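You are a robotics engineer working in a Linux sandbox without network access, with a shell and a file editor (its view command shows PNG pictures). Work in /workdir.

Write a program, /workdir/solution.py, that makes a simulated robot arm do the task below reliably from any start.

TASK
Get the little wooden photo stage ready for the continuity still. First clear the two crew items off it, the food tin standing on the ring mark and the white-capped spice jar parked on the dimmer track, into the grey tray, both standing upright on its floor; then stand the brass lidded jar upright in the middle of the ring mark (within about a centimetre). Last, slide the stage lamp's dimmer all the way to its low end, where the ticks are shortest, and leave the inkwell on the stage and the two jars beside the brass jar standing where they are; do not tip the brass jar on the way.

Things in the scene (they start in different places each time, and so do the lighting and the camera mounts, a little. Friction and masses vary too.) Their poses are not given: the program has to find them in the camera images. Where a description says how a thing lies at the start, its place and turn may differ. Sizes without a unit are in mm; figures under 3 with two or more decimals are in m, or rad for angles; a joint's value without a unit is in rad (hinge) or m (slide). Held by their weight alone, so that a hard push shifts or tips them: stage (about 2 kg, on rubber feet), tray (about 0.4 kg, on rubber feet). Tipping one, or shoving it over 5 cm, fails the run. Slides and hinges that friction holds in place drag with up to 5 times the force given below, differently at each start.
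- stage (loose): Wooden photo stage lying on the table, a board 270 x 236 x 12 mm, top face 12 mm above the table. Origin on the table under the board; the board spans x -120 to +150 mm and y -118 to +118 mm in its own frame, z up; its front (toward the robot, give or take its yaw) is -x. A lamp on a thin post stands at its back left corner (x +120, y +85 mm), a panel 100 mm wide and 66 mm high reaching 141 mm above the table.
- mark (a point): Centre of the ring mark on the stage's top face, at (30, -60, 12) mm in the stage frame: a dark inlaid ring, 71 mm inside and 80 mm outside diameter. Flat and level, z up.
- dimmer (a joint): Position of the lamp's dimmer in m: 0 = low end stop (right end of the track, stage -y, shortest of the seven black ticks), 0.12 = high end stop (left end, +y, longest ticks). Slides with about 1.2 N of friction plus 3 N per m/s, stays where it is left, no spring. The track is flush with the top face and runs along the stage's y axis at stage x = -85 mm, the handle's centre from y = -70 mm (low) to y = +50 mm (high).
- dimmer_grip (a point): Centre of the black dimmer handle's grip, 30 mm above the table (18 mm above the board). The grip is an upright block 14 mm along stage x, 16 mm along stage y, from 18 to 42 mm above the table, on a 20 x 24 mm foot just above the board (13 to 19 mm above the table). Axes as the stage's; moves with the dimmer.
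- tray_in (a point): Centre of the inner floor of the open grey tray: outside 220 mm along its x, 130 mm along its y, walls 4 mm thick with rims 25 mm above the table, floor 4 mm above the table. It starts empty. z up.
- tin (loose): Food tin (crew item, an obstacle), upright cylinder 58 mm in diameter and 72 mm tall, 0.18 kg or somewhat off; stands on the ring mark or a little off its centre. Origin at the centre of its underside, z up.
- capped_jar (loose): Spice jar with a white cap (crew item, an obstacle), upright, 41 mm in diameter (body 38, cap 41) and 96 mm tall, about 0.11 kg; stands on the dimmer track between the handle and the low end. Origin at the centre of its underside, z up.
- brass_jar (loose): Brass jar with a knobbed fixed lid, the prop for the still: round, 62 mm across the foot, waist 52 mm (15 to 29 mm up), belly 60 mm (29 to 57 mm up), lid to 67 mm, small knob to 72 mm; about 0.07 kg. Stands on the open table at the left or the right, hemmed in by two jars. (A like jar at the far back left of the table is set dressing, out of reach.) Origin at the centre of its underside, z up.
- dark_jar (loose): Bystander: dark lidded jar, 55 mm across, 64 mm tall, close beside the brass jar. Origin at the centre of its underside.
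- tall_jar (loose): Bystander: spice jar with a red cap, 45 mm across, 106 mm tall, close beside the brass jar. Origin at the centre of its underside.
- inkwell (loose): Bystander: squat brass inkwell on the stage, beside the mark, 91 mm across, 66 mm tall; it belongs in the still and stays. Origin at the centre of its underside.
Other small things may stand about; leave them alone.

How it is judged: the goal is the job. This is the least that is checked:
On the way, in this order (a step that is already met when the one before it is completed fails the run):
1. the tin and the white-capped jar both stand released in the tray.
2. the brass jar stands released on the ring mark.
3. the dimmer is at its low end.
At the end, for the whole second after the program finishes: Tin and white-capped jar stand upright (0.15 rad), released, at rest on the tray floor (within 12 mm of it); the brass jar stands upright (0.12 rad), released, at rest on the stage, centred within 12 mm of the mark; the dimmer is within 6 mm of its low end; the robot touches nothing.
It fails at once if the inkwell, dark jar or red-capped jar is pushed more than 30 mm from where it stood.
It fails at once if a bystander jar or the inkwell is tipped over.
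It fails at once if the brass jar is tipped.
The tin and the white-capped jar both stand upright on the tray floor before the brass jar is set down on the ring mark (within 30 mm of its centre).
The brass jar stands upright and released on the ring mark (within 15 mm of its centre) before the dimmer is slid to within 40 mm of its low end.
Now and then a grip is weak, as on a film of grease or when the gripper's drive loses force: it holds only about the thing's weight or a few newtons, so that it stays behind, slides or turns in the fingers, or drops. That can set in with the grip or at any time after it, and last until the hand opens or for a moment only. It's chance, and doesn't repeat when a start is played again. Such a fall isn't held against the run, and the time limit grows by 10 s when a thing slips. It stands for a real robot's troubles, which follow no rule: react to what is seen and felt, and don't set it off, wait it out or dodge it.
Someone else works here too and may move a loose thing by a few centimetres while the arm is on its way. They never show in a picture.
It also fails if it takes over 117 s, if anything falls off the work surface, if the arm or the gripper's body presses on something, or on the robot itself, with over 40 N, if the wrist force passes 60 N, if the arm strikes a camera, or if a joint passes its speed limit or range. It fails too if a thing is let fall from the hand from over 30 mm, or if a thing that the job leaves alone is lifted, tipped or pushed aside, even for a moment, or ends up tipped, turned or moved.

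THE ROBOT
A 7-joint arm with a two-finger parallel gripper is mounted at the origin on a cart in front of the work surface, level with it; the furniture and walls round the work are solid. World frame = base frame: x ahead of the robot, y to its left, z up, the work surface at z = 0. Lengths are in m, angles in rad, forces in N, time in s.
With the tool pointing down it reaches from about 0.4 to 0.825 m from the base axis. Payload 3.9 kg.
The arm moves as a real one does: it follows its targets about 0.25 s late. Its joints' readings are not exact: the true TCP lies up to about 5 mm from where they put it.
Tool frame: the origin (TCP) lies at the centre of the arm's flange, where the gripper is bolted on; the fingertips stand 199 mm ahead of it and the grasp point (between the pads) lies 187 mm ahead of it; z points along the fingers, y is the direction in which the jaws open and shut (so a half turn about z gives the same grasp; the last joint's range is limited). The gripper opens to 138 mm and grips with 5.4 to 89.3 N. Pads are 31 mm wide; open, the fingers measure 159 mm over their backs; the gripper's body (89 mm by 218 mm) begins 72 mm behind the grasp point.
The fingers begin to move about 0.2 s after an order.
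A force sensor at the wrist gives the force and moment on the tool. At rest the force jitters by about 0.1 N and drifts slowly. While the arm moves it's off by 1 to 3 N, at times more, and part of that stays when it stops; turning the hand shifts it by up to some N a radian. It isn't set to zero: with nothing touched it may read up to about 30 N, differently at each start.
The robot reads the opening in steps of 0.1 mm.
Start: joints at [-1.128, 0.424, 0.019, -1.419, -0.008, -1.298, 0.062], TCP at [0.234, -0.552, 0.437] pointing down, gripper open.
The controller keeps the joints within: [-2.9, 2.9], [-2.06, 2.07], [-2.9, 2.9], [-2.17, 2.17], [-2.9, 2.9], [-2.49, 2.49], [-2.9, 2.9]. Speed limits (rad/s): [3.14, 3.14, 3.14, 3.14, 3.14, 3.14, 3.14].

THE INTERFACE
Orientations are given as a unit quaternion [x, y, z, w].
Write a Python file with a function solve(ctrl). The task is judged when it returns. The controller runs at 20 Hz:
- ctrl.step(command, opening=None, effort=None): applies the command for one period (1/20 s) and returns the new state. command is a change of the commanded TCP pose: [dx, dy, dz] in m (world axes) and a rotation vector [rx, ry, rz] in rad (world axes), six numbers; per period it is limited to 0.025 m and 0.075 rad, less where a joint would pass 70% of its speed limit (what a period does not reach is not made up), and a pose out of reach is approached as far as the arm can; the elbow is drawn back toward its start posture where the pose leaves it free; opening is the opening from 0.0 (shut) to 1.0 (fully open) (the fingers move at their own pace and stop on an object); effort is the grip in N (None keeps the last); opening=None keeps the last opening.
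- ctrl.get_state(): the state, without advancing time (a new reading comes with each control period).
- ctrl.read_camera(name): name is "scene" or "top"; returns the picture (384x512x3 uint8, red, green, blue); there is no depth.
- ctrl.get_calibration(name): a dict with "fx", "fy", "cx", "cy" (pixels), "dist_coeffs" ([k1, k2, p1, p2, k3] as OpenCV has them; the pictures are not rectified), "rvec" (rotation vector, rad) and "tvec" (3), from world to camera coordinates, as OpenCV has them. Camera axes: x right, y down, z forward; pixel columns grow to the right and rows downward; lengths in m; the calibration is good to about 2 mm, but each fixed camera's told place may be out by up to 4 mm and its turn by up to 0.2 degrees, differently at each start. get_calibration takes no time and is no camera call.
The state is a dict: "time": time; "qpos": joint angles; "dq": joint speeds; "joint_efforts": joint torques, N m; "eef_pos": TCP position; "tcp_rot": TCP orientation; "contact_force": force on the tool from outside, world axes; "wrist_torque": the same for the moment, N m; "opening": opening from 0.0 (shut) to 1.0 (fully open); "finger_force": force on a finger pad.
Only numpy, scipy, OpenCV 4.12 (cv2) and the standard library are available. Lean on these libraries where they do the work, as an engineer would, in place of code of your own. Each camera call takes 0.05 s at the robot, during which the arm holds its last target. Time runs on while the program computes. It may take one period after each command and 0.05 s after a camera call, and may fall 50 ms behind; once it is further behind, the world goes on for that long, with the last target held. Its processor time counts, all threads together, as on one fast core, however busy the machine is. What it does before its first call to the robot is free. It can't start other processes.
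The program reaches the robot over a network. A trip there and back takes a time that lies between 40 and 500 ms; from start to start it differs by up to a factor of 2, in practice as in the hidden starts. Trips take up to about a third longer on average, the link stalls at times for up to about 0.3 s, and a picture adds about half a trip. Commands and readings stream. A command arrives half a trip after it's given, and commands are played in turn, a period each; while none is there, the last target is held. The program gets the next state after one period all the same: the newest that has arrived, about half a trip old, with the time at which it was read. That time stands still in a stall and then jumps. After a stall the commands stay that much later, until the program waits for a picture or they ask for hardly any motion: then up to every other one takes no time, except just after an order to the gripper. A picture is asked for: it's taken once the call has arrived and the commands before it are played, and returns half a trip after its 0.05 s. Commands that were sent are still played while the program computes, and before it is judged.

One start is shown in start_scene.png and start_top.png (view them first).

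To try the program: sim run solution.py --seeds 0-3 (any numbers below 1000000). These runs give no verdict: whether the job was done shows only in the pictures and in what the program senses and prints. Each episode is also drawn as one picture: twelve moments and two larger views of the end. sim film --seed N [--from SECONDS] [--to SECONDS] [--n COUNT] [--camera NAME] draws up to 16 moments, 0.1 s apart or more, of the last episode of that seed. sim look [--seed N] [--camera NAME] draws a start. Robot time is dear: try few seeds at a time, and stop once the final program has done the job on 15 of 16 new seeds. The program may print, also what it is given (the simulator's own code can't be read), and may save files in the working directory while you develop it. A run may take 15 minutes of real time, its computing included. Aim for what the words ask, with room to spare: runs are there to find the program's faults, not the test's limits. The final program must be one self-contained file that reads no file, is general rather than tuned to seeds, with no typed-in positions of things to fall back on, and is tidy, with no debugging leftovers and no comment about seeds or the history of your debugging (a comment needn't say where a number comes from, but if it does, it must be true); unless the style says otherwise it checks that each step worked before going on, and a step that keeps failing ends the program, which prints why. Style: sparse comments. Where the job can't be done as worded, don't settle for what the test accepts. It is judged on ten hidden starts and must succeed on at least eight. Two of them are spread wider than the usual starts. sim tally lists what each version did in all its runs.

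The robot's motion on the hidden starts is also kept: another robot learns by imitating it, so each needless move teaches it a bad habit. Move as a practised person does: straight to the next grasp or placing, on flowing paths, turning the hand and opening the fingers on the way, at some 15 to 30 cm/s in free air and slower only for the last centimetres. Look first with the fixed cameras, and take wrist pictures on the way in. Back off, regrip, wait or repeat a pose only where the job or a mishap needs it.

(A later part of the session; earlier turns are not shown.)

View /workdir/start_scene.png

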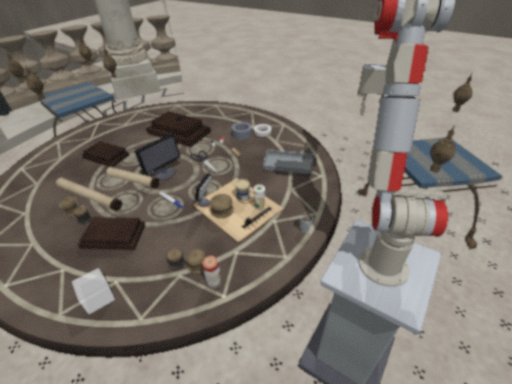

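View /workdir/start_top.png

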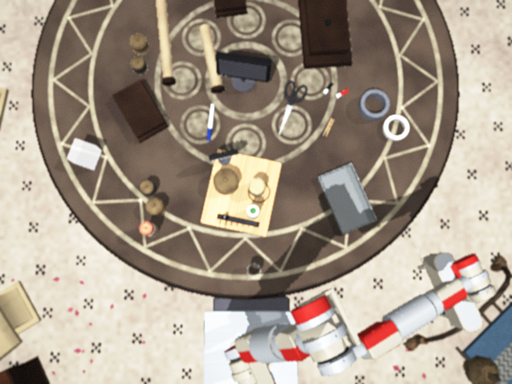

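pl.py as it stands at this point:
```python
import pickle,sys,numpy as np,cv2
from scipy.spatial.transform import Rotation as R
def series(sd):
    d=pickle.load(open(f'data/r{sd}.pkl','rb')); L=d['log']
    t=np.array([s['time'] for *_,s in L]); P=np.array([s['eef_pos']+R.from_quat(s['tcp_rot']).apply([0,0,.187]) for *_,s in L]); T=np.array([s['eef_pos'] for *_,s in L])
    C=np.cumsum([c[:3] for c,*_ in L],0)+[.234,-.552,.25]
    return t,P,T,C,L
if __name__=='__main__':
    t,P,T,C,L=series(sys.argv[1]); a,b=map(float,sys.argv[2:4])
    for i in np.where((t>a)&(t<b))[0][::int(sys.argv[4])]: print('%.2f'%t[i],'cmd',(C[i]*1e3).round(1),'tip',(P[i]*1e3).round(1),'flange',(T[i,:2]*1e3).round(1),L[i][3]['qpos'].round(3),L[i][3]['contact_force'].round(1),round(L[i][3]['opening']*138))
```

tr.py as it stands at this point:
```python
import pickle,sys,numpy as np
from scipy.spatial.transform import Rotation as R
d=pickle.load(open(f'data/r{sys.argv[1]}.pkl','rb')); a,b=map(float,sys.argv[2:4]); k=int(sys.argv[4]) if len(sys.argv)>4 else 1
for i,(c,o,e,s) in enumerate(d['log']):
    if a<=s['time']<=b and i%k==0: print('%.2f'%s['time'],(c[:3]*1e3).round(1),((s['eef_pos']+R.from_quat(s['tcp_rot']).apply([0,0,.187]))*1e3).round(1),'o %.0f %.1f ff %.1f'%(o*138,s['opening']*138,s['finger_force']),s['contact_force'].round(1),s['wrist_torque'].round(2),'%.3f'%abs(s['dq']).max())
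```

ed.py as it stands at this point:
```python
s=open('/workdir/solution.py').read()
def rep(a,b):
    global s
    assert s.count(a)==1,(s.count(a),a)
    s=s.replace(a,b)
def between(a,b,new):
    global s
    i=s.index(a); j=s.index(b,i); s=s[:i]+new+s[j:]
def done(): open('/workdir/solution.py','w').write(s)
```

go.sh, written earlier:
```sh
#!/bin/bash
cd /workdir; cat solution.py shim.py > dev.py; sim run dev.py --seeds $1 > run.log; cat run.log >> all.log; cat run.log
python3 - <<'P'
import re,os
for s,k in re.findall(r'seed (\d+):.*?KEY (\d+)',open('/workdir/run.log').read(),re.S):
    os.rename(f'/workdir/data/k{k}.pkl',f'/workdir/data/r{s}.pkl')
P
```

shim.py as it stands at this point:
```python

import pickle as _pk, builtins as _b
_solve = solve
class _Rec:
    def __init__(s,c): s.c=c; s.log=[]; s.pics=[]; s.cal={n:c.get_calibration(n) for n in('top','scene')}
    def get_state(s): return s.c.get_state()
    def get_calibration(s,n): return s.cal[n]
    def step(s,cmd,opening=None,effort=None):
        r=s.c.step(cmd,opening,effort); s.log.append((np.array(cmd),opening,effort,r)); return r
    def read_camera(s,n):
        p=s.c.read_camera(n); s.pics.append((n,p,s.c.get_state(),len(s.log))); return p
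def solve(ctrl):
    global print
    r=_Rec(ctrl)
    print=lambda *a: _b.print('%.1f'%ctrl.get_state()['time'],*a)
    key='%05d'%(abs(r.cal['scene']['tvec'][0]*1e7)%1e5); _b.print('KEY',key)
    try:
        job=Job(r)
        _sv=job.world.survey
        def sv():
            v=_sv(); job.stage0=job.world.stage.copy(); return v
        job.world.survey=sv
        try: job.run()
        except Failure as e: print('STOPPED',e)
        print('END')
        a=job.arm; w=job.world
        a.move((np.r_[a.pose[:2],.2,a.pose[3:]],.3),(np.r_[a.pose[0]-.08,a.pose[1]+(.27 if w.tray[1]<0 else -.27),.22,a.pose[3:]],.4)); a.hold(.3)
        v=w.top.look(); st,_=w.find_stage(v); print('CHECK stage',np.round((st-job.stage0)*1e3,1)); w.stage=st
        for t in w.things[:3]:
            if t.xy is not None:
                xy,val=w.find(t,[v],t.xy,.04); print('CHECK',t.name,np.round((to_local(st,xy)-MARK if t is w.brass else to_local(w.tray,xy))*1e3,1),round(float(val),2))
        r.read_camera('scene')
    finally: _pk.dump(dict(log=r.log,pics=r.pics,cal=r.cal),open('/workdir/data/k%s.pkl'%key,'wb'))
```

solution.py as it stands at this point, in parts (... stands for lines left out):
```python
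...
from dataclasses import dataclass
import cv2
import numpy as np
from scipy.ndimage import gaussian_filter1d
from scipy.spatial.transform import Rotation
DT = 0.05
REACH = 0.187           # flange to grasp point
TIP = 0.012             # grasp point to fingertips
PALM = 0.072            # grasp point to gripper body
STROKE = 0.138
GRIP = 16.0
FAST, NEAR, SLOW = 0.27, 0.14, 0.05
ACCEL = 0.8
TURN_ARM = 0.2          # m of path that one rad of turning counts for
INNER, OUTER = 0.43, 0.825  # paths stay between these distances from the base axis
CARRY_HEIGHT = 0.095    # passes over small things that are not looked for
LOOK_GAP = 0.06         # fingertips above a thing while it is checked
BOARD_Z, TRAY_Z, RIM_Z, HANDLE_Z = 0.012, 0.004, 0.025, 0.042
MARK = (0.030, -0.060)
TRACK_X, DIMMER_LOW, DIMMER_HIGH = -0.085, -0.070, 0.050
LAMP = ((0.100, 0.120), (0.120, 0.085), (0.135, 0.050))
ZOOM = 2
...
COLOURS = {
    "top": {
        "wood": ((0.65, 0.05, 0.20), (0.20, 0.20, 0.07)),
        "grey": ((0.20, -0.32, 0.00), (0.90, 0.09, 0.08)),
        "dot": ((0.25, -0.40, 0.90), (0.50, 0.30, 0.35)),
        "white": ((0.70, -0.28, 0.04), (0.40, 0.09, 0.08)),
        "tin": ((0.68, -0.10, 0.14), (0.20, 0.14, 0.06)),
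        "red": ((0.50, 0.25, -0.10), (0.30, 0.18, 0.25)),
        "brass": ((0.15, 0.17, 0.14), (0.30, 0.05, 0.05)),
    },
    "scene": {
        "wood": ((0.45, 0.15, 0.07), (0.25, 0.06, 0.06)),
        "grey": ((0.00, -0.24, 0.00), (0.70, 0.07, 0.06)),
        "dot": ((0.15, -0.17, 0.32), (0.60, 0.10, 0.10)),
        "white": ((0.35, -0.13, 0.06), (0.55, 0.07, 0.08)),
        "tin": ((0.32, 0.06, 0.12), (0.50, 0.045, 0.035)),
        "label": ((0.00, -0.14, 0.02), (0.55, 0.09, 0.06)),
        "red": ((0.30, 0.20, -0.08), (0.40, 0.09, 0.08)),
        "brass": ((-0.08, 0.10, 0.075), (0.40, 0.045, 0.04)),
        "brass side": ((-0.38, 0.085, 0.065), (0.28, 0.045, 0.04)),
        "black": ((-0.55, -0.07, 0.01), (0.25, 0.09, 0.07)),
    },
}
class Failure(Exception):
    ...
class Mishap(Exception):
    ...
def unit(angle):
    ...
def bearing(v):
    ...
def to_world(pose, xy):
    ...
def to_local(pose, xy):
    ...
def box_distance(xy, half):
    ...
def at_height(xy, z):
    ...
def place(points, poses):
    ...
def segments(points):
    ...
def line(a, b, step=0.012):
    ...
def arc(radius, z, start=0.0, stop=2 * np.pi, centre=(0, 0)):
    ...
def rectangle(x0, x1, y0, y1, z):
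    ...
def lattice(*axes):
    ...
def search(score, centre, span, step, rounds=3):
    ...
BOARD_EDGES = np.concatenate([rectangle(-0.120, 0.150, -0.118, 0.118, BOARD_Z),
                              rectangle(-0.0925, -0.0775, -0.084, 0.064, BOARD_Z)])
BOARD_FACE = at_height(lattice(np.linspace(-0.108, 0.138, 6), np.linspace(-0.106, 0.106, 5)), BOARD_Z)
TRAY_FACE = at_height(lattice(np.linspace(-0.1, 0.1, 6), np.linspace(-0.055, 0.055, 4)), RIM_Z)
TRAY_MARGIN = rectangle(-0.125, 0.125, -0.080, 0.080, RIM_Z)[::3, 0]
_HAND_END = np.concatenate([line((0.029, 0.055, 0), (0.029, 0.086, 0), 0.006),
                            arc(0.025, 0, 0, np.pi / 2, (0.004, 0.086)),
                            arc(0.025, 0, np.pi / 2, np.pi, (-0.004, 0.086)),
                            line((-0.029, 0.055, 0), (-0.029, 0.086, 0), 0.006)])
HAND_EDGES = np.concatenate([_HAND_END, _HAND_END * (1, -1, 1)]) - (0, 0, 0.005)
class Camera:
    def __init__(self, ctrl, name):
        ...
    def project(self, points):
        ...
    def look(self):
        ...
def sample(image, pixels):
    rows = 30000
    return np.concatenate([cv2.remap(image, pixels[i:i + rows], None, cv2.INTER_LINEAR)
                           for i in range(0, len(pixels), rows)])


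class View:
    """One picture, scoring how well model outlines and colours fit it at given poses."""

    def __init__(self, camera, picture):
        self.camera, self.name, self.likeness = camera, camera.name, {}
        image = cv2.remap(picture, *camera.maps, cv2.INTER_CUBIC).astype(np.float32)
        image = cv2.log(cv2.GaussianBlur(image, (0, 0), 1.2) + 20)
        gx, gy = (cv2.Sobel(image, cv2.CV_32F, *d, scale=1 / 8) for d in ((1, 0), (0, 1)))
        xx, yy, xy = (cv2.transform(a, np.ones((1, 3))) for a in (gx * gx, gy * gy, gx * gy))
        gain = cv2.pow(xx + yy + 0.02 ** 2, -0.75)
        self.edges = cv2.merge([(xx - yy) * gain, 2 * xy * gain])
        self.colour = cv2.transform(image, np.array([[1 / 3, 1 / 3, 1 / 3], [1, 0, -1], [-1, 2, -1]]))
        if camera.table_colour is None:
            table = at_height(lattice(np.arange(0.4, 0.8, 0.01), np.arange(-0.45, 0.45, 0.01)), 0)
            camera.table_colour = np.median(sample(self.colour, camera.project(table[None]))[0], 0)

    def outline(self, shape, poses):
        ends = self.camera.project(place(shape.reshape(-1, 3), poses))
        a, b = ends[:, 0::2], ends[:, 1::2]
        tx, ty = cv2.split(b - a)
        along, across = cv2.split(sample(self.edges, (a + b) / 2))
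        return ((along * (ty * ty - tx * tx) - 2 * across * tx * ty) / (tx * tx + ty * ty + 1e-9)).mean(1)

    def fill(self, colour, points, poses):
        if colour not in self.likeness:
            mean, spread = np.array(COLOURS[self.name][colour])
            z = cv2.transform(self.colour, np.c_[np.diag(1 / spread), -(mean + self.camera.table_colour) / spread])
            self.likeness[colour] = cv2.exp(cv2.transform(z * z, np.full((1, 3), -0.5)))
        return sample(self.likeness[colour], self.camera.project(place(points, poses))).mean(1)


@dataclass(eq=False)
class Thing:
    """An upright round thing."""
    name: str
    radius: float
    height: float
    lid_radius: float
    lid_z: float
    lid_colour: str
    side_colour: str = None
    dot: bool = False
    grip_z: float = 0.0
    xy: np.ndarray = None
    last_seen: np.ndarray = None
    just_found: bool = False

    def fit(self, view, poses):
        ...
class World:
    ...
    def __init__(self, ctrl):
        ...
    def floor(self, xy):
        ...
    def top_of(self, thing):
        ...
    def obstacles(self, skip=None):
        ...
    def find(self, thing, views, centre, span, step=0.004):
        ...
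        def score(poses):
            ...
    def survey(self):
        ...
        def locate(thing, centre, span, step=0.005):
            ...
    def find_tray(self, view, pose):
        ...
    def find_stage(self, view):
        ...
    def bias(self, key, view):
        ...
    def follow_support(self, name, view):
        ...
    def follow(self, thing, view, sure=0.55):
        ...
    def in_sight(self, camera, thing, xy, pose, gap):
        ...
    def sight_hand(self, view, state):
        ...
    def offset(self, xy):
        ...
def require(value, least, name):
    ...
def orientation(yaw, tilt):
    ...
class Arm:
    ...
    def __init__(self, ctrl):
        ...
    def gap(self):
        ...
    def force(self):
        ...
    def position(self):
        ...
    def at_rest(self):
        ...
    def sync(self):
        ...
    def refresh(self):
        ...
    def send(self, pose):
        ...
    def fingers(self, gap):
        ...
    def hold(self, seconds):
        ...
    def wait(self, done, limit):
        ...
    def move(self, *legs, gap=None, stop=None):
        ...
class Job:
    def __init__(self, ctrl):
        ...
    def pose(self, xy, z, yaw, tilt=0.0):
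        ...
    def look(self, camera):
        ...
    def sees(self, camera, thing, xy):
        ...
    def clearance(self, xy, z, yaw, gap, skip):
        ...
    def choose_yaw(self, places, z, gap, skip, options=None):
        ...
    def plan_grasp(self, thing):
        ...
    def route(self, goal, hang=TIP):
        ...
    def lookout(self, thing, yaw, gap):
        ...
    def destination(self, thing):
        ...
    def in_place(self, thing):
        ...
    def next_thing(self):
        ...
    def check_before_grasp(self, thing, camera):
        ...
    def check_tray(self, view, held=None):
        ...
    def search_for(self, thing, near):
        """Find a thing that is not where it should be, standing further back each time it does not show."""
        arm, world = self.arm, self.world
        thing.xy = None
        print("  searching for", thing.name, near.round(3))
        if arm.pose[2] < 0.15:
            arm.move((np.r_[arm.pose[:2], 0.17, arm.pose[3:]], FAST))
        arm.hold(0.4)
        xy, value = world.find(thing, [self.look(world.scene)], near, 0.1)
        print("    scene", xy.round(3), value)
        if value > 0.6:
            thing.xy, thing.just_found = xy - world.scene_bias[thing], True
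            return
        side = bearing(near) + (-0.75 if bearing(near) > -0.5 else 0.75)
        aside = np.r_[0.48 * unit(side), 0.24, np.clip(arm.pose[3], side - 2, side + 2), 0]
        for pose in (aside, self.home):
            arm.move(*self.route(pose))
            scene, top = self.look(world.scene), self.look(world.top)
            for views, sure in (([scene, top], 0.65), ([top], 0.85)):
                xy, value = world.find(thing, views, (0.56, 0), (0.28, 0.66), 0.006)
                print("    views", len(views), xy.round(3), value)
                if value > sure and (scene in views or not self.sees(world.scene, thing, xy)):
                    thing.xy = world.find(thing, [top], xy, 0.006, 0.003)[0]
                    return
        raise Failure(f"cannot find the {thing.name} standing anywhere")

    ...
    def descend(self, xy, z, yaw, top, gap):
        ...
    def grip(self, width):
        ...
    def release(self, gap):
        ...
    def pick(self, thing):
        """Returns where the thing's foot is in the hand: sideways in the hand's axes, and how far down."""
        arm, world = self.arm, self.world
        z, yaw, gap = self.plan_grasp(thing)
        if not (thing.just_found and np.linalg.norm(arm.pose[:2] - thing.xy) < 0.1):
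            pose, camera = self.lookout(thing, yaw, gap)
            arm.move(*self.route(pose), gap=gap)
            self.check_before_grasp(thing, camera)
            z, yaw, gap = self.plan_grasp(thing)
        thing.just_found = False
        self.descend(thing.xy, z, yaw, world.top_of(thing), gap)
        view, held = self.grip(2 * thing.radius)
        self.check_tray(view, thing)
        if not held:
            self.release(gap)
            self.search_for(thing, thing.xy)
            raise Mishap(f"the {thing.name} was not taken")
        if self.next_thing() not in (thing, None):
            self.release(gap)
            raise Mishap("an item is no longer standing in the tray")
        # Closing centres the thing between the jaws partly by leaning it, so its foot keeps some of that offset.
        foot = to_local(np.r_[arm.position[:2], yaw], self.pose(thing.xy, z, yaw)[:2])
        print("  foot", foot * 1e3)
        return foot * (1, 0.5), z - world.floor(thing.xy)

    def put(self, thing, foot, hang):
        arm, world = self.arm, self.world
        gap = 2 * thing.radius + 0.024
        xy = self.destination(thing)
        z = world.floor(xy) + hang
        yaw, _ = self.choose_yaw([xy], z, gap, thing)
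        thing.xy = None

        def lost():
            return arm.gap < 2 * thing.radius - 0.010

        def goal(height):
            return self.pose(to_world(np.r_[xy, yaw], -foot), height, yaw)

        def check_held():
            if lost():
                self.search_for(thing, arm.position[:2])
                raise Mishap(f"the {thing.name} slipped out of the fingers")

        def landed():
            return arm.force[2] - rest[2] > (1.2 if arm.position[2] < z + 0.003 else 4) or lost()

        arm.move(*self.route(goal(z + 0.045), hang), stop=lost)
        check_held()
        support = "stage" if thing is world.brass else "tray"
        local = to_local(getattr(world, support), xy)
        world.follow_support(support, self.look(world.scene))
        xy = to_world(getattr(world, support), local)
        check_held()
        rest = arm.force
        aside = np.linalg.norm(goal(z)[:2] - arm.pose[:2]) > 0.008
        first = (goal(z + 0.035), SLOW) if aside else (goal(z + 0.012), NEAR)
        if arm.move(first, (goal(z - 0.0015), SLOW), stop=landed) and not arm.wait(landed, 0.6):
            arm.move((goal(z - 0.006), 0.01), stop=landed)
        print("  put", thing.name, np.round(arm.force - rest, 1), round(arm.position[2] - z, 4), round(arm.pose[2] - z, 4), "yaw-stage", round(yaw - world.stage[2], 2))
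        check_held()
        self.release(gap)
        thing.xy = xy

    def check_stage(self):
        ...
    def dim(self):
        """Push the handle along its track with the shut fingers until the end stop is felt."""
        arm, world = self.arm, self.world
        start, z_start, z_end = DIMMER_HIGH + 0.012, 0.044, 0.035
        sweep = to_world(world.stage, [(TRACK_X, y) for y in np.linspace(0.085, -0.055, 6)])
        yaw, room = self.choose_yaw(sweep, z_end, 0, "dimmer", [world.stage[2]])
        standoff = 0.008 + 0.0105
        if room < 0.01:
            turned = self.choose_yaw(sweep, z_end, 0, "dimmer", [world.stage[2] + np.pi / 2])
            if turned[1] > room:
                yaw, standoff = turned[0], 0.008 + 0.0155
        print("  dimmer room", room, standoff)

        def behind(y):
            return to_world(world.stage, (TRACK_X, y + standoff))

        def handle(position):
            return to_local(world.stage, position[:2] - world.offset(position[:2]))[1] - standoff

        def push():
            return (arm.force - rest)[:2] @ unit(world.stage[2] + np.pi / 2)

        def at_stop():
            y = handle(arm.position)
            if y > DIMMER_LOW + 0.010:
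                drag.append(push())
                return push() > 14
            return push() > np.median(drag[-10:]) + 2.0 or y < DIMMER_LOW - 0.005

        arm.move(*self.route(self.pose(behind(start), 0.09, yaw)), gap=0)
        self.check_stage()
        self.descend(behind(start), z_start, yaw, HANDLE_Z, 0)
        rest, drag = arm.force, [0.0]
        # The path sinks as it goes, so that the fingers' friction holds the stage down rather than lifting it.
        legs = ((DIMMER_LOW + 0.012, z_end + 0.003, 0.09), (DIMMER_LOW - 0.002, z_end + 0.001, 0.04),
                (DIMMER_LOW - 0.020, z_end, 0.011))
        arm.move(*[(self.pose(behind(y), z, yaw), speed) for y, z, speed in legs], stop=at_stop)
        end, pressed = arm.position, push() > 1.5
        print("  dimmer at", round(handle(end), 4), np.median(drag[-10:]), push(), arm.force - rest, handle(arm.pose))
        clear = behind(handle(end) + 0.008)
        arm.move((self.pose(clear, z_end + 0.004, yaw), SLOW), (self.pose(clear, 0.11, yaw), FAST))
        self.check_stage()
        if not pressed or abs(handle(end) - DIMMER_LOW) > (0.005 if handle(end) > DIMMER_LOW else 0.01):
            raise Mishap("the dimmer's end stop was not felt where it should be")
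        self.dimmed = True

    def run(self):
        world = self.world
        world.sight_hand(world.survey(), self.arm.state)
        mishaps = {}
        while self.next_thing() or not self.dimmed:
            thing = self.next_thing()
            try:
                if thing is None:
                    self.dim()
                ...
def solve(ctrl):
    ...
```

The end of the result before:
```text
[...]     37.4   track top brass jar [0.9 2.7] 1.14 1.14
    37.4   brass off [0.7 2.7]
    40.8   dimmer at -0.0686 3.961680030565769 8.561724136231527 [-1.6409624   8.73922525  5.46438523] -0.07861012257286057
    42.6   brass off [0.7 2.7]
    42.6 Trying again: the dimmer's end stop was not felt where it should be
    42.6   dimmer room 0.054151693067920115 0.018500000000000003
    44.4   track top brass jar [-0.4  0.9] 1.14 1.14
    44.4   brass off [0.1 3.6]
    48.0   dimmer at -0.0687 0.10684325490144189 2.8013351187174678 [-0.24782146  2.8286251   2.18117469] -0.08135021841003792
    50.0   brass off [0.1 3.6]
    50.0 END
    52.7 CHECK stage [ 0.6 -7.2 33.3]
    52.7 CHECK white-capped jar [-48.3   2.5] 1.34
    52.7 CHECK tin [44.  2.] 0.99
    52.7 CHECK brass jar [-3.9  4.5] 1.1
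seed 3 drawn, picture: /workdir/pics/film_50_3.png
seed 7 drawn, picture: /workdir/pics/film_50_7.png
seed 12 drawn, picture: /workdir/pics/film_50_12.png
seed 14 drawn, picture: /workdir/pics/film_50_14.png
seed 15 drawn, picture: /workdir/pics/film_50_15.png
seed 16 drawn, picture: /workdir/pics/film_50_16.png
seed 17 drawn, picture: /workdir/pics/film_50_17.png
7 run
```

```bash
cd /workdir; grep -A0 "support stage" run.log | sed -n '6,12p;13,19p'; cat > dm.py <<'E'
from pl import *
import sys
for sd,a,b in((7,41,44),(14,38.2,41),(3,41.5,44.5)):
    t,P,T,C,L=series(sd); i0=np.searchsorted(t,a); i1=np.searchsorted(t,b)
    u=(C[i0]-C[i0-10])[:2]; u/=np.linalg.norm(u); F=np.array([l[3]['contact_force'] for l in L]); j=i0-45
    print(sd,(C[j]-P[j]).round(4))
    for i in range(i0,i1,3): print('%.2f cmd %.1f tip %.1f z %.1f push %.1f Fz %.1f'%(t[i],C[i,:2]@u*1e3,P[i,:2]@u*1e3,P[i,2]*1e3,(F[j]-F[i])[:2]@u,F[i,2]-F[j,2]))
E
python3 dm.py; python3 tr.py 15 10.6 11.8 2
```

```text
--
    39.6   support stage [ 0.  -0.6  5.6] 0.34
--
    45.0   support stage [-0.6  0.  -5.6] 0.23
--
    5.2   support stage [-0.6  0.   0. ] 0.24
--
    17.2   support stage [0.  0.  5.6] 0.27
--
    34.4   support stage [0. 0. 0.] 0.28
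--
    39.3   support stage [ 0.  -0.6  5.6] 0.31
--
    44.6   support stage [ 1.1 -4.4 16.7] 0.2
7 [-0.0431  0.0757 -0.0088]
41.01 cmd -128.2 tip -175.5 z 43.5 push -0.1 Fz -0.9
41.17 cmd -114.7 tip -163.5 z 41.4 push -0.9 Fz 3.4
41.33 cmd -101.2 tip -153.0 z 40.5 push 2.8 Fz 4.5
41.46 cmd -87.7 tip -139.7 z 40.5 push 3.1 Fz 2.7
41.61 cmd -74.5 tip -125.4 z 40.5 push 3.5 Fz 2.8
41.77 cmd -63.3 tip -110.1 z 40.3 push 3.1 Fz 2.9
41.92 cmd -55.8 tip -96.5 z 39.7 push 3.6 Fz 2.8
42.08 cmd -50.2 tip -83.2 z 39.1 push 2.7 Fz 4.0
42.23 cmd -46.7 tip -70.3 z 38.3 push 2.5 Fz 3.9
42.38 cmd -44.8 tip -61.4 z 37.7 push 2.8 Fz 3.9
42.49 cmd -43.1 tip -55.8 z 37.5 push 2.6 Fz 3.6
42.67 cmd -41.5 tip -49.9 z 37.3 push 5.6 Fz 4.9
42.82 cmd -42.4 tip -49.8 z 37.3 push 8.5 Fz 6.5
42.93 cmd -45.8 tip -49.7 z 37.4 push 10.2 Fz 6.7
43.12 cmd -50.4 tip -46.8 z 37.4 push 7.6 Fz 3.5
43.27 cmd -54.8 tip -45.3 z 37.5 push 7.2 Fz 0.6
43.36 cmd -57.9 tip -44.5 z 37.5 push 5.8 Fz -1.2
43.36 cmd -58.6 tip -44.5 z 37.5 push 5.8 Fz -1.2
43.73 cmd -58.7 tip -46.8 z 43.4 push -0.9 Fz 0.1
43.83 cmd -58.7 tip -50.6 z 47.7 push -0.9 Fz -0.9
14 [-0.0939  0.0669 -0.0173]
38.23 cmd 247.2 tip 200.3 z 42.0 push 0.6 Fz 1.4
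38.37 cmd 260.7 tip 212.5 z 42.0 push 2.1 Fz 2.1
38.50 cmd 274.1 tip 223.9 z 41.6 push 3.6 Fz 3.0
38.67 cmd 287.4 tip 240.3 z 40.9 push 2.2 Fz 3.6
38.82 cmd 298.6 tip 253.2 z 40.3 push 3.5 Fz 3.3
38.98 cmd 306.1 tip 268.3 z 39.5 push 2.3 Fz 2.3
39.11 cmd 311.7 tip 279.5 z 39.0 push 2.0 Fz 2.5
39.23 cmd 315.2 tip 290.0 z 38.4 push 2.5 Fz 3.0
39.43 cmd 317.1 tip 302.7 z 37.5 push 2.8 Fz 2.2
39.55 cmd 318.8 tip 308.1 z 37.0 push 1.9 Fz 3.3
39.71 cmd 320.4 tip 312.3 z 36.7 push 6.0 Fz 5.9
39.88 cmd 319.5 tip 312.5 z 36.6 push 11.8 Fz 11.3
40.02 cmd 316.2 tip 312.6 z 36.6 push 15.1 Fz 14.2
40.16 cmd 311.7 tip 312.7 z 36.6 push 17.0 Fz 16.3
40.33 cmd 307.3 tip 312.7 z 36.6 push 16.7 Fz 15.7
40.48 cmd 304.4 tip 312.6 z 36.6 push 13.8 Fz 14.1
40.59 cmd 303.6 tip 312.3 z 36.8 push 6.5 Fz 4.0
40.77 cmd 303.6 tip 312.2 z 45.6 push 0.2 Fz 0.3
40.92 cmd 303.6 tip 306.6 z 62.0 push 0.6 Fz 0.2
3 [-0.0394  0.0442 -0.0159]
41.50 cmd 103.5 tip 60.3 z 41.6 push 4.6 Fz 1.9
41.62 cmd 117.0 tip 68.0 z 41.5 push 5.5 Fz 7.1
41.78 cmd 130.4 tip 83.2 z 41.0 push 5.4 Fz 5.9
41.94 cmd 143.8 tip 97.3 z 40.4 push 5.8 Fz 6.9
42.10 cmd 156.1 tip 111.5 z 39.8 push 5.8 Fz 6.8
42.24 cmd 164.7 tip 124.2 z 39.3 push 6.2 Fz 6.5
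42.39 cmd 170.7 tip 137.4 z 38.6 push 6.4 Fz 7.3
42.53 cmd 175.0 tip 148.7 z 37.9 push 4.8 Fz 7.8
42.67 cmd 177.2 tip 157.4 z 37.3 push 5.3 Fz 7.8
42.82 cmd 178.9 tip 163.9 z 36.9 push 4.8 Fz 6.9
43.00 cmd 180.5 tip 169.6 z 36.4 push 5.2 Fz 6.6
43.15 cmd 182.2 tip 172.3 z 36.3 push 5.6 Fz 7.9
43.29 cmd 183.8 tip 172.9 z 36.2 push 8.4 Fz 10.6
43.45 cmd 182.8 tip 173.0 z 36.2 push 10.7 Fz 12.9
43.60 cmd 179.1 tip 173.1 z 36.2 push 13.2 Fz 15.1
43.75 cmd 174.1 tip 173.2 z 36.3 push 14.9 Fz 15.5
43.89 cmd 169.3 tip 173.1 z 36.3 push 13.0 Fz 12.6
44.03 cmd 165.5 tip 173.0 z 36.4 push 8.3 Fz 7.9
44.19 cmd 164.0 tip 172.8 z 36.5 push 2.5 Fz 0.3
44.33 cmd 163.8 tip 172.3 z 43.4 push -0.3 Fz 0.2
10.62 [ 0.   0.  -3.7] [ 430.1 -323.8  109. ] o 0 39.6 ff 17.3 [-3.3 -2.9  5.7] [-0.03 -0.24 -0.12] 0.061
10.71 [ 0.   0.  -2.6] [ 430.2 -323.8  105.3] o 0 39.6 ff 17.3 [-2.8 -2.9  6.1] [-0.05 -0.24 -0.12] 0.123
10.83 [ 0.   0.  -1.7] [ 430.  -323.8   96.5] o 0 39.6 ff 17.3 [-2.9 -2.7  6.1] [-0.04 -0.26 -0.12] 0.181
10.93 [ 0.   0.  -0.7] [ 429.8 -323.9   88.8] o 0 39.6 ff 17.3 [-2.9 -3.   5.2] [-0.03 -0.25 -0.13] 0.181
10.94 [-0.   0.  -0.2] [ 429.8 -323.9   87.4] o 0 39.6 ff 17.3 [-3.5 -2.9  5.5] [-0.04 -0.25 -0.12] 0.181
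11.13 [0. 0. 0.] [ 429.6 -324.    74.4] o 0 39.6 ff 17.3 [-3.5 -2.8  5.7] [-0.04 -0.26 -0.13] 0.120
11.22 [0. 0. 0.] [ 429.7 -324.1   71.8] o 0 39.6 ff 17.2 [-2.8 -2.6 15. ] [ 0.07 -0.22 -0.12] 0.059
11.32 [0. 0. 0.] [ 429.9 -324.3   71.6] o 63 39.6 ff 17.1 [-6.3 -0.5 29.2] [ 0.53  0.36 -0.13] 0.012
11.43 [0. 0. 0.] [ 429.9 -324.3   71.5] o 63 39.6 ff 16.9 [-7.5  0.5 35.8] [ 0.73  0.66 -0.15] 0.009
11.50 [0. 0. 0.] [ 429.9 -324.4   71.4] o 63 39.6 ff 16.9 [-7.9  1.  38.2] [ 0.85  0.76 -0.14] 0.022
11.63 [0. 0. 0.] [ 431.2 -325.3   71.4] o 63 39.6 ff 16.7 [-7.4 -0.6 37. ] [ 0.43  0.64 -0.14] 0.011
11.73 [0. 0. 0.] [ 431.2 -325.4   71.3] o 63 39.6 ff 16.6 [-7.5 -0.  37.4] [ 0.61  0.56 -0.13] 0.006
```

```bash
cd /workdir; python3 - <<'E'
from ed import *
rep("standoff = 0.008 + 0.0105","standoff = 0.008 + 0.0112")
between("        def at_stop():","        self.dimmed = True",'''        def at_stop():
            trail.append(arm.position)
            if handle(arm.position) > DIMMER_LOW + 0.008:
                drag.append(push())
                return push() > 14
            return push() > np.median(drag[-10:]) + 1.5

        def slide(y, z, speed):
            return self.pose(behind(y), z, yaw), speed

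        arm.move(*self.route(self.pose(behind(start), 0.09, yaw)), gap=0)
        self.check_stage()
        self.descend(behind(start), z_start, yaw, HANDLE_Z, 0)
        rest, drag, trail = arm.force, [0.0], []
        # The path sinks as it goes, so that the fingers' friction holds the stage down rather than lifting it.
        if arm.move(slide(DIMMER_LOW + 0.008, z_end + 0.002, 0.1), slide(DIMMER_LOW - 0.002, z_end + 0.0005, 0.04), stop=at_stop):
            if not arm.wait(at_stop, 1.1) and arm.move(slide(DIMMER_LOW - 0.0055, z_end, 0.02), stop=at_stop):
                arm.wait(at_stop, 0.9)
        felt = at_stop()
        print("  dimmer at", round(handle(arm.position), 4), felt, np.median(drag[-10:]), push(), arm.force - rest, handle(arm.pose))
        clear = handle(arm.position) + 0.008
        arm.move(slide(clear, z_end + 0.003, NEAR), slide(clear, 0.11, FAST), stop=lambda: trail.append(arm.position))
        self.check_stage()
        reached = min(map(handle, trail))
        print("  reached", reached)
        if not DIMMER_LOW - 0.008 < reached < DIMMER_LOW + (0.005 if felt else 0.001):
            raise Mishap("the dimmer did not reach its low end")
''')
rep('''        check_held()
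        self.release(gap)
        thing.xy = xy''','''        check_held()
        if arm.position[2] > arm.pose[2] + 0.005 and arm.force[2] - rest[2] > 4:
            arm.move((goal(arm.position[2] - 0.002), NEAR))
        self.release(gap)
        thing.xy = xy''')
done()
s=open('shim.py').read()
s=s.replace("        r=s.c.step(cmd,opening,effort);","""        st=s.c.get_state()
        if s.until>0: s.until-=1; opening=s.forced
        elif opening==0 and st['finger_force']>8 and cmd[2]>.001 and not s.armed:
            s.armed=True; s.grips+=1
            if s.grips in FAULTS: s.until=14; s.forced=st['opening']+.04; print('INJECT',s.grips)
        if opening>.3 and s.until==0: s.armed=False
        r=s.c.step(cmd,opening,effort);""").replace("s.c=c;","s.c=c; s.until=0; s.armed=False; s.grips=0;")
s="\nFAULTS=()\n"+s
open('shim.py','w').write(s)
E
sed -i 's/^FAULTS=.*/FAULTS=(1,3,5)/' shim.py; ./go.sh 7,17 | grep -v "found\|support\|clearance\|track top [wt]\|hand \|foot"
```

```text
seed 7: ran (72.4 s, 2.24 s of it while the program computed)
  peaks (forces smoothed over 0.04 s; joint_speed as a share of its limit): {'wrist_N': 8.7, 'joint_speed': 0.27}
  printed:
    KEY 67722
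    5.1   track scene white-capped jar [-0.4 -0. ] 0.58 0.58
    5.1   track scene tin [ 0.  -0.4] 1.09 1.09
    7.3   gripped 0.0396 16.0
    7.4 INJECT 1
    8.8   searching for white-capped jar [ 0.498 -0.001]
    9.8     scene [ 0.479 -0.046] 1.1051993
    9.8 Trying again: the white-capped jar slipped out of the fingers
    11.8   track scene white-capped jar [0. 0.] 0.57 0.57
    11.9   track scene tin [-0.4  0. ] 1.07 1.07
    14.0   gripped 0.0396 17.6
    19.1   put white-capped jar [-0.4 -0.4  2.7] 0.0007 -0.0015 yaw-stage -0.37
    23.3   track scene tin [-2.2 -2.2] 0.78 0.78
    23.3   track scene inkwell [ 0.9 -0.4] 1.08 1.08
    25.4   gripped 0.0572 16.0
    25.5 INJECT 3
    26.9   searching for tin [ 0.554 -0.011]
    27.8     scene [ 0.551 -0.052] 1.0725611
    27.8 Trying again: the tin slipped out of the fingers
    29.7   track scene tin [-1.3 -1.3] 0.78 0.78
    29.8   track scene inkwell [-0.9  0.9] 1.04 1.04
    31.8   gripped 0.0572 16.0
    36.6   put tin [-0.4 -0.2  4.4] 0.0004 -0.0015 yaw-stage -0.94
    40.7   track top brass jar [ 0.  -0.4] 1.19 1.19
    40.7   track top dark jar [0. 0.] 1.36 1.36
    43.6   gripped 0.0561 15.8
    43.8 INJECT 5
    45.1   searching for brass jar [ 0.516 -0.326]
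    46.1     scene [ 0.562 -0.339] 0.05976082
    49.3     views 2 [ 0.517 -0.345] 0.609863
    49.4     views 1 [ 0.516 -0.345] 1.198396
    49.4 Trying again: the brass jar slipped out of the fingers
    51.7   track top brass jar [0. 0.] 1.18 1.18
    51.7   track top dark jar [0. 0.] 1.36 1.36
    54.5   gripped 0.0563 15.9
    59.3   put brass jar [-0.9  0.2  3.3] 0.0006 -0.0015 yaw-stage -1.24
    59.8   dimmer room 0.05349999999999995 0.019200000000000002
    62.8   track top brass jar [ 0.9 -3.6] 1.42 1.42
    62.8   brass off [ 1.5 -3.3]
    66.2   dimmer at -0.0697 True 4.085434151885583 6.0674847574920685 [0.71099667 6.03999425 4.06108497] -0.07199704228017496
    67.7   brass off [ 1.5 -3.3]
    67.7   reached -0.07142922194927866
    67.7 END
    70.5 CHECK stage [0. 0. 0.]
    70.5 CHECK white-capped jar [48.3  2.3] 1.45
    70.5 CHECK tin [-45.3  -1.4] 1.27
    70.5 CHECK brass jar [ 2.1 -3.6] 1.42
seed 17: ran (65.3 s, 1.23 s of it while the program computed)
  peaks (forces smoothed over 0.04 s; joint_speed as a share of its limit): {'wrist_N': 10.82, 'joint_speed': 0.31}
  printed:
    KEY 46579
    5.1   track scene white-capped jar [-0.  0.] 0.89 0.89
    5.1   track scene tin [0.4 0. ] 0.98 0.98
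    7.3   gripped 0.04 16.0
    7.5 INJECT 1
    8.8   searching for white-capped jar [ 0.5  -0.03]
    9.6     scene [0.493 0.016] 0.96164966
    9.6 Trying again: the white-capped jar slipped out of the fingers
    11.6   track scene white-capped jar [0. 0.] 0.88 0.88
    11.6   track scene tin [0.4 0. ] 0.97 0.97
    13.7   gripped 0.04 16.0
    18.2   put white-capped jar [0.5 0.3 2.6] 0.0004 -0.0015 yaw-stage -0.55
    21.8   track scene tin [-0.9  0.9] 0.84 0.84
    21.8   track scene inkwell [1.3 0.9] 1.1 1.1
    23.8   gripped 0.0572 16.0
    23.9 INJECT 3
    25.3   searching for tin [ 0.577 -0.044]
    26.1     scene [0.567 0.009] 0.99081385
    26.1 Trying again: the tin slipped out of the fingers
    28.0   track scene tin [0.  0.9] 0.84 0.84
    28.0   track scene inkwell [0. 0.] 1.1 1.1
    30.1   gripped 0.0572 16.0
    34.5   put tin [-0.5  0.1  2.7] 0.0004 -0.0015 yaw-stage -1.25
    39.5   track scene brass jar [1.3 1.3] 0.74 0.74
    39.5   track scene dark jar [-0.4  0.9] 0.89 0.89
    41.5   gripped 0.0558 15.9
    41.7 INJECT 5
    43.0   searching for brass jar [0.523 0.39 ]
    43.9     scene [0.513 0.409] 0.8194706
    43.9 Trying again: the brass jar slipped out of the fingers
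    45.6   track scene brass jar [2.2 1.3] 0.75 0.75
    45.6   track scene dark jar [-1.3  0.9] 0.85 0.85
    47.8   gripped 0.0556 15.8
    52.9   put brass jar [-0.8  1.   4.5] 0.0006 -0.0015 yaw-stage 0.44
    53.4   dimmer room 0.05349999999999999 0.019200000000000002
    55.9   track top brass jar [2.2 1.3] 1.16 1.16
    55.9   brass off [2.1 1.5]
    59.3   dimmer at -0.0696 True 3.1589608253068984 5.017552818120294 [1.58572667 4.89739488 4.36734949] -0.07202312708992284
    60.8   brass off [2.1 1.5]
    60.8   reached -0.07002437423587246
    60.8 END
    63.5 CHECK stage [0.6 0.  0. ]
    63.5 CHECK white-capped jar [-47.5   1.9] 1.36
    63.5 CHECK tin [42.5  1.3] 1.02
    63.5 CHECK brass jar [1. 1.] 1.14
seed 7 drawn, picture: /workdir/pics/film_52_7.png
seed 17 drawn, picture: /workdir/pics/film_52_17.png
2 run
```

```bash
cd /workdir; python3 - <<'E'
from ed import *
rep("    just_found: bool = False\n","")
rep("thing.xy, thing.just_found = xy - world.scene_bias[thing], True","thing.xy = xy - world.scene_bias[thing]")
between("        if not (thing.just_found","        self.descend(thing.xy",'''        pose, camera = self.lookout(thing, yaw, gap)
        arm.move(*self.route(pose), gap=gap)
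        self.check_before_grasp(thing, camera)
        z, yaw, gap = self.plan_grasp(thing)
''')
done()
s=open('shim.py').read()
s=s.replace("and cmd[2]>.001 and not s.armed:","and (np.hypot(*cmd[:2])>.012 if DROP else cmd[2]>.001) and not s.armed and s.late():").replace("FAULTS=(1,3,5)","FAULTS=(1,)\nDROP=1")
s=s.replace("    def get_state(s)","    def late(s):\n        s.n=getattr(s,'n',0)+1\n        if DROP and s.n<14: return False\n        s.n=0; return True\n    def get_state(s)")
open('shim.py','w').write(s)
E
./go.sh 1 | grep -v "found\|support\|clearance\|track top [wt]\|hand \|foot"
```

```text
seed 1: ran (23.05 s, 0.89 s of it while the program computed)
  peaks (forces smoothed over 0.04 s; joint_speed as a share of its limit): {'wrist_N': 4.49, 'joint_speed': 0.42}
  printed:
    KEY 40664
    4.8   track scene white-capped jar [ 0.9 -2.2] 1.0 1.0
    4.8   track scene tin [-0.4  0.4] 1.07 1.07
    6.8   gripped 0.0399 16.0
    8.6 INJECT 1
    10.0   searching for white-capped jar [0.493 0.443]
    11.5     scene [0.583 0.376] 0.41566238
    15.1     views 2 [ 0.411 -0.036] 0.38508165
    15.1     views 1 [ 0.411 -0.036] 0.75639105
    18.9     views 2 [ 0.314 -0.615] 0.5060705
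    18.9     views 1 [0.491 0.339] 0.7947558
    18.9 STOPPED cannot find the white-capped jar standing anywhere
    18.9 END
    21.3 CHECK stage [0. 0. 0.]
    21.3 CHECK tin [  66.1 -357.7] 1.03
    21.3 CHECK brass jar [-253.4 -386.5] 1.2
seed 1 drawn, picture: /workdir/pics/film_53_1.png
1 run
```

View /workdir/pics/film_53_1.png

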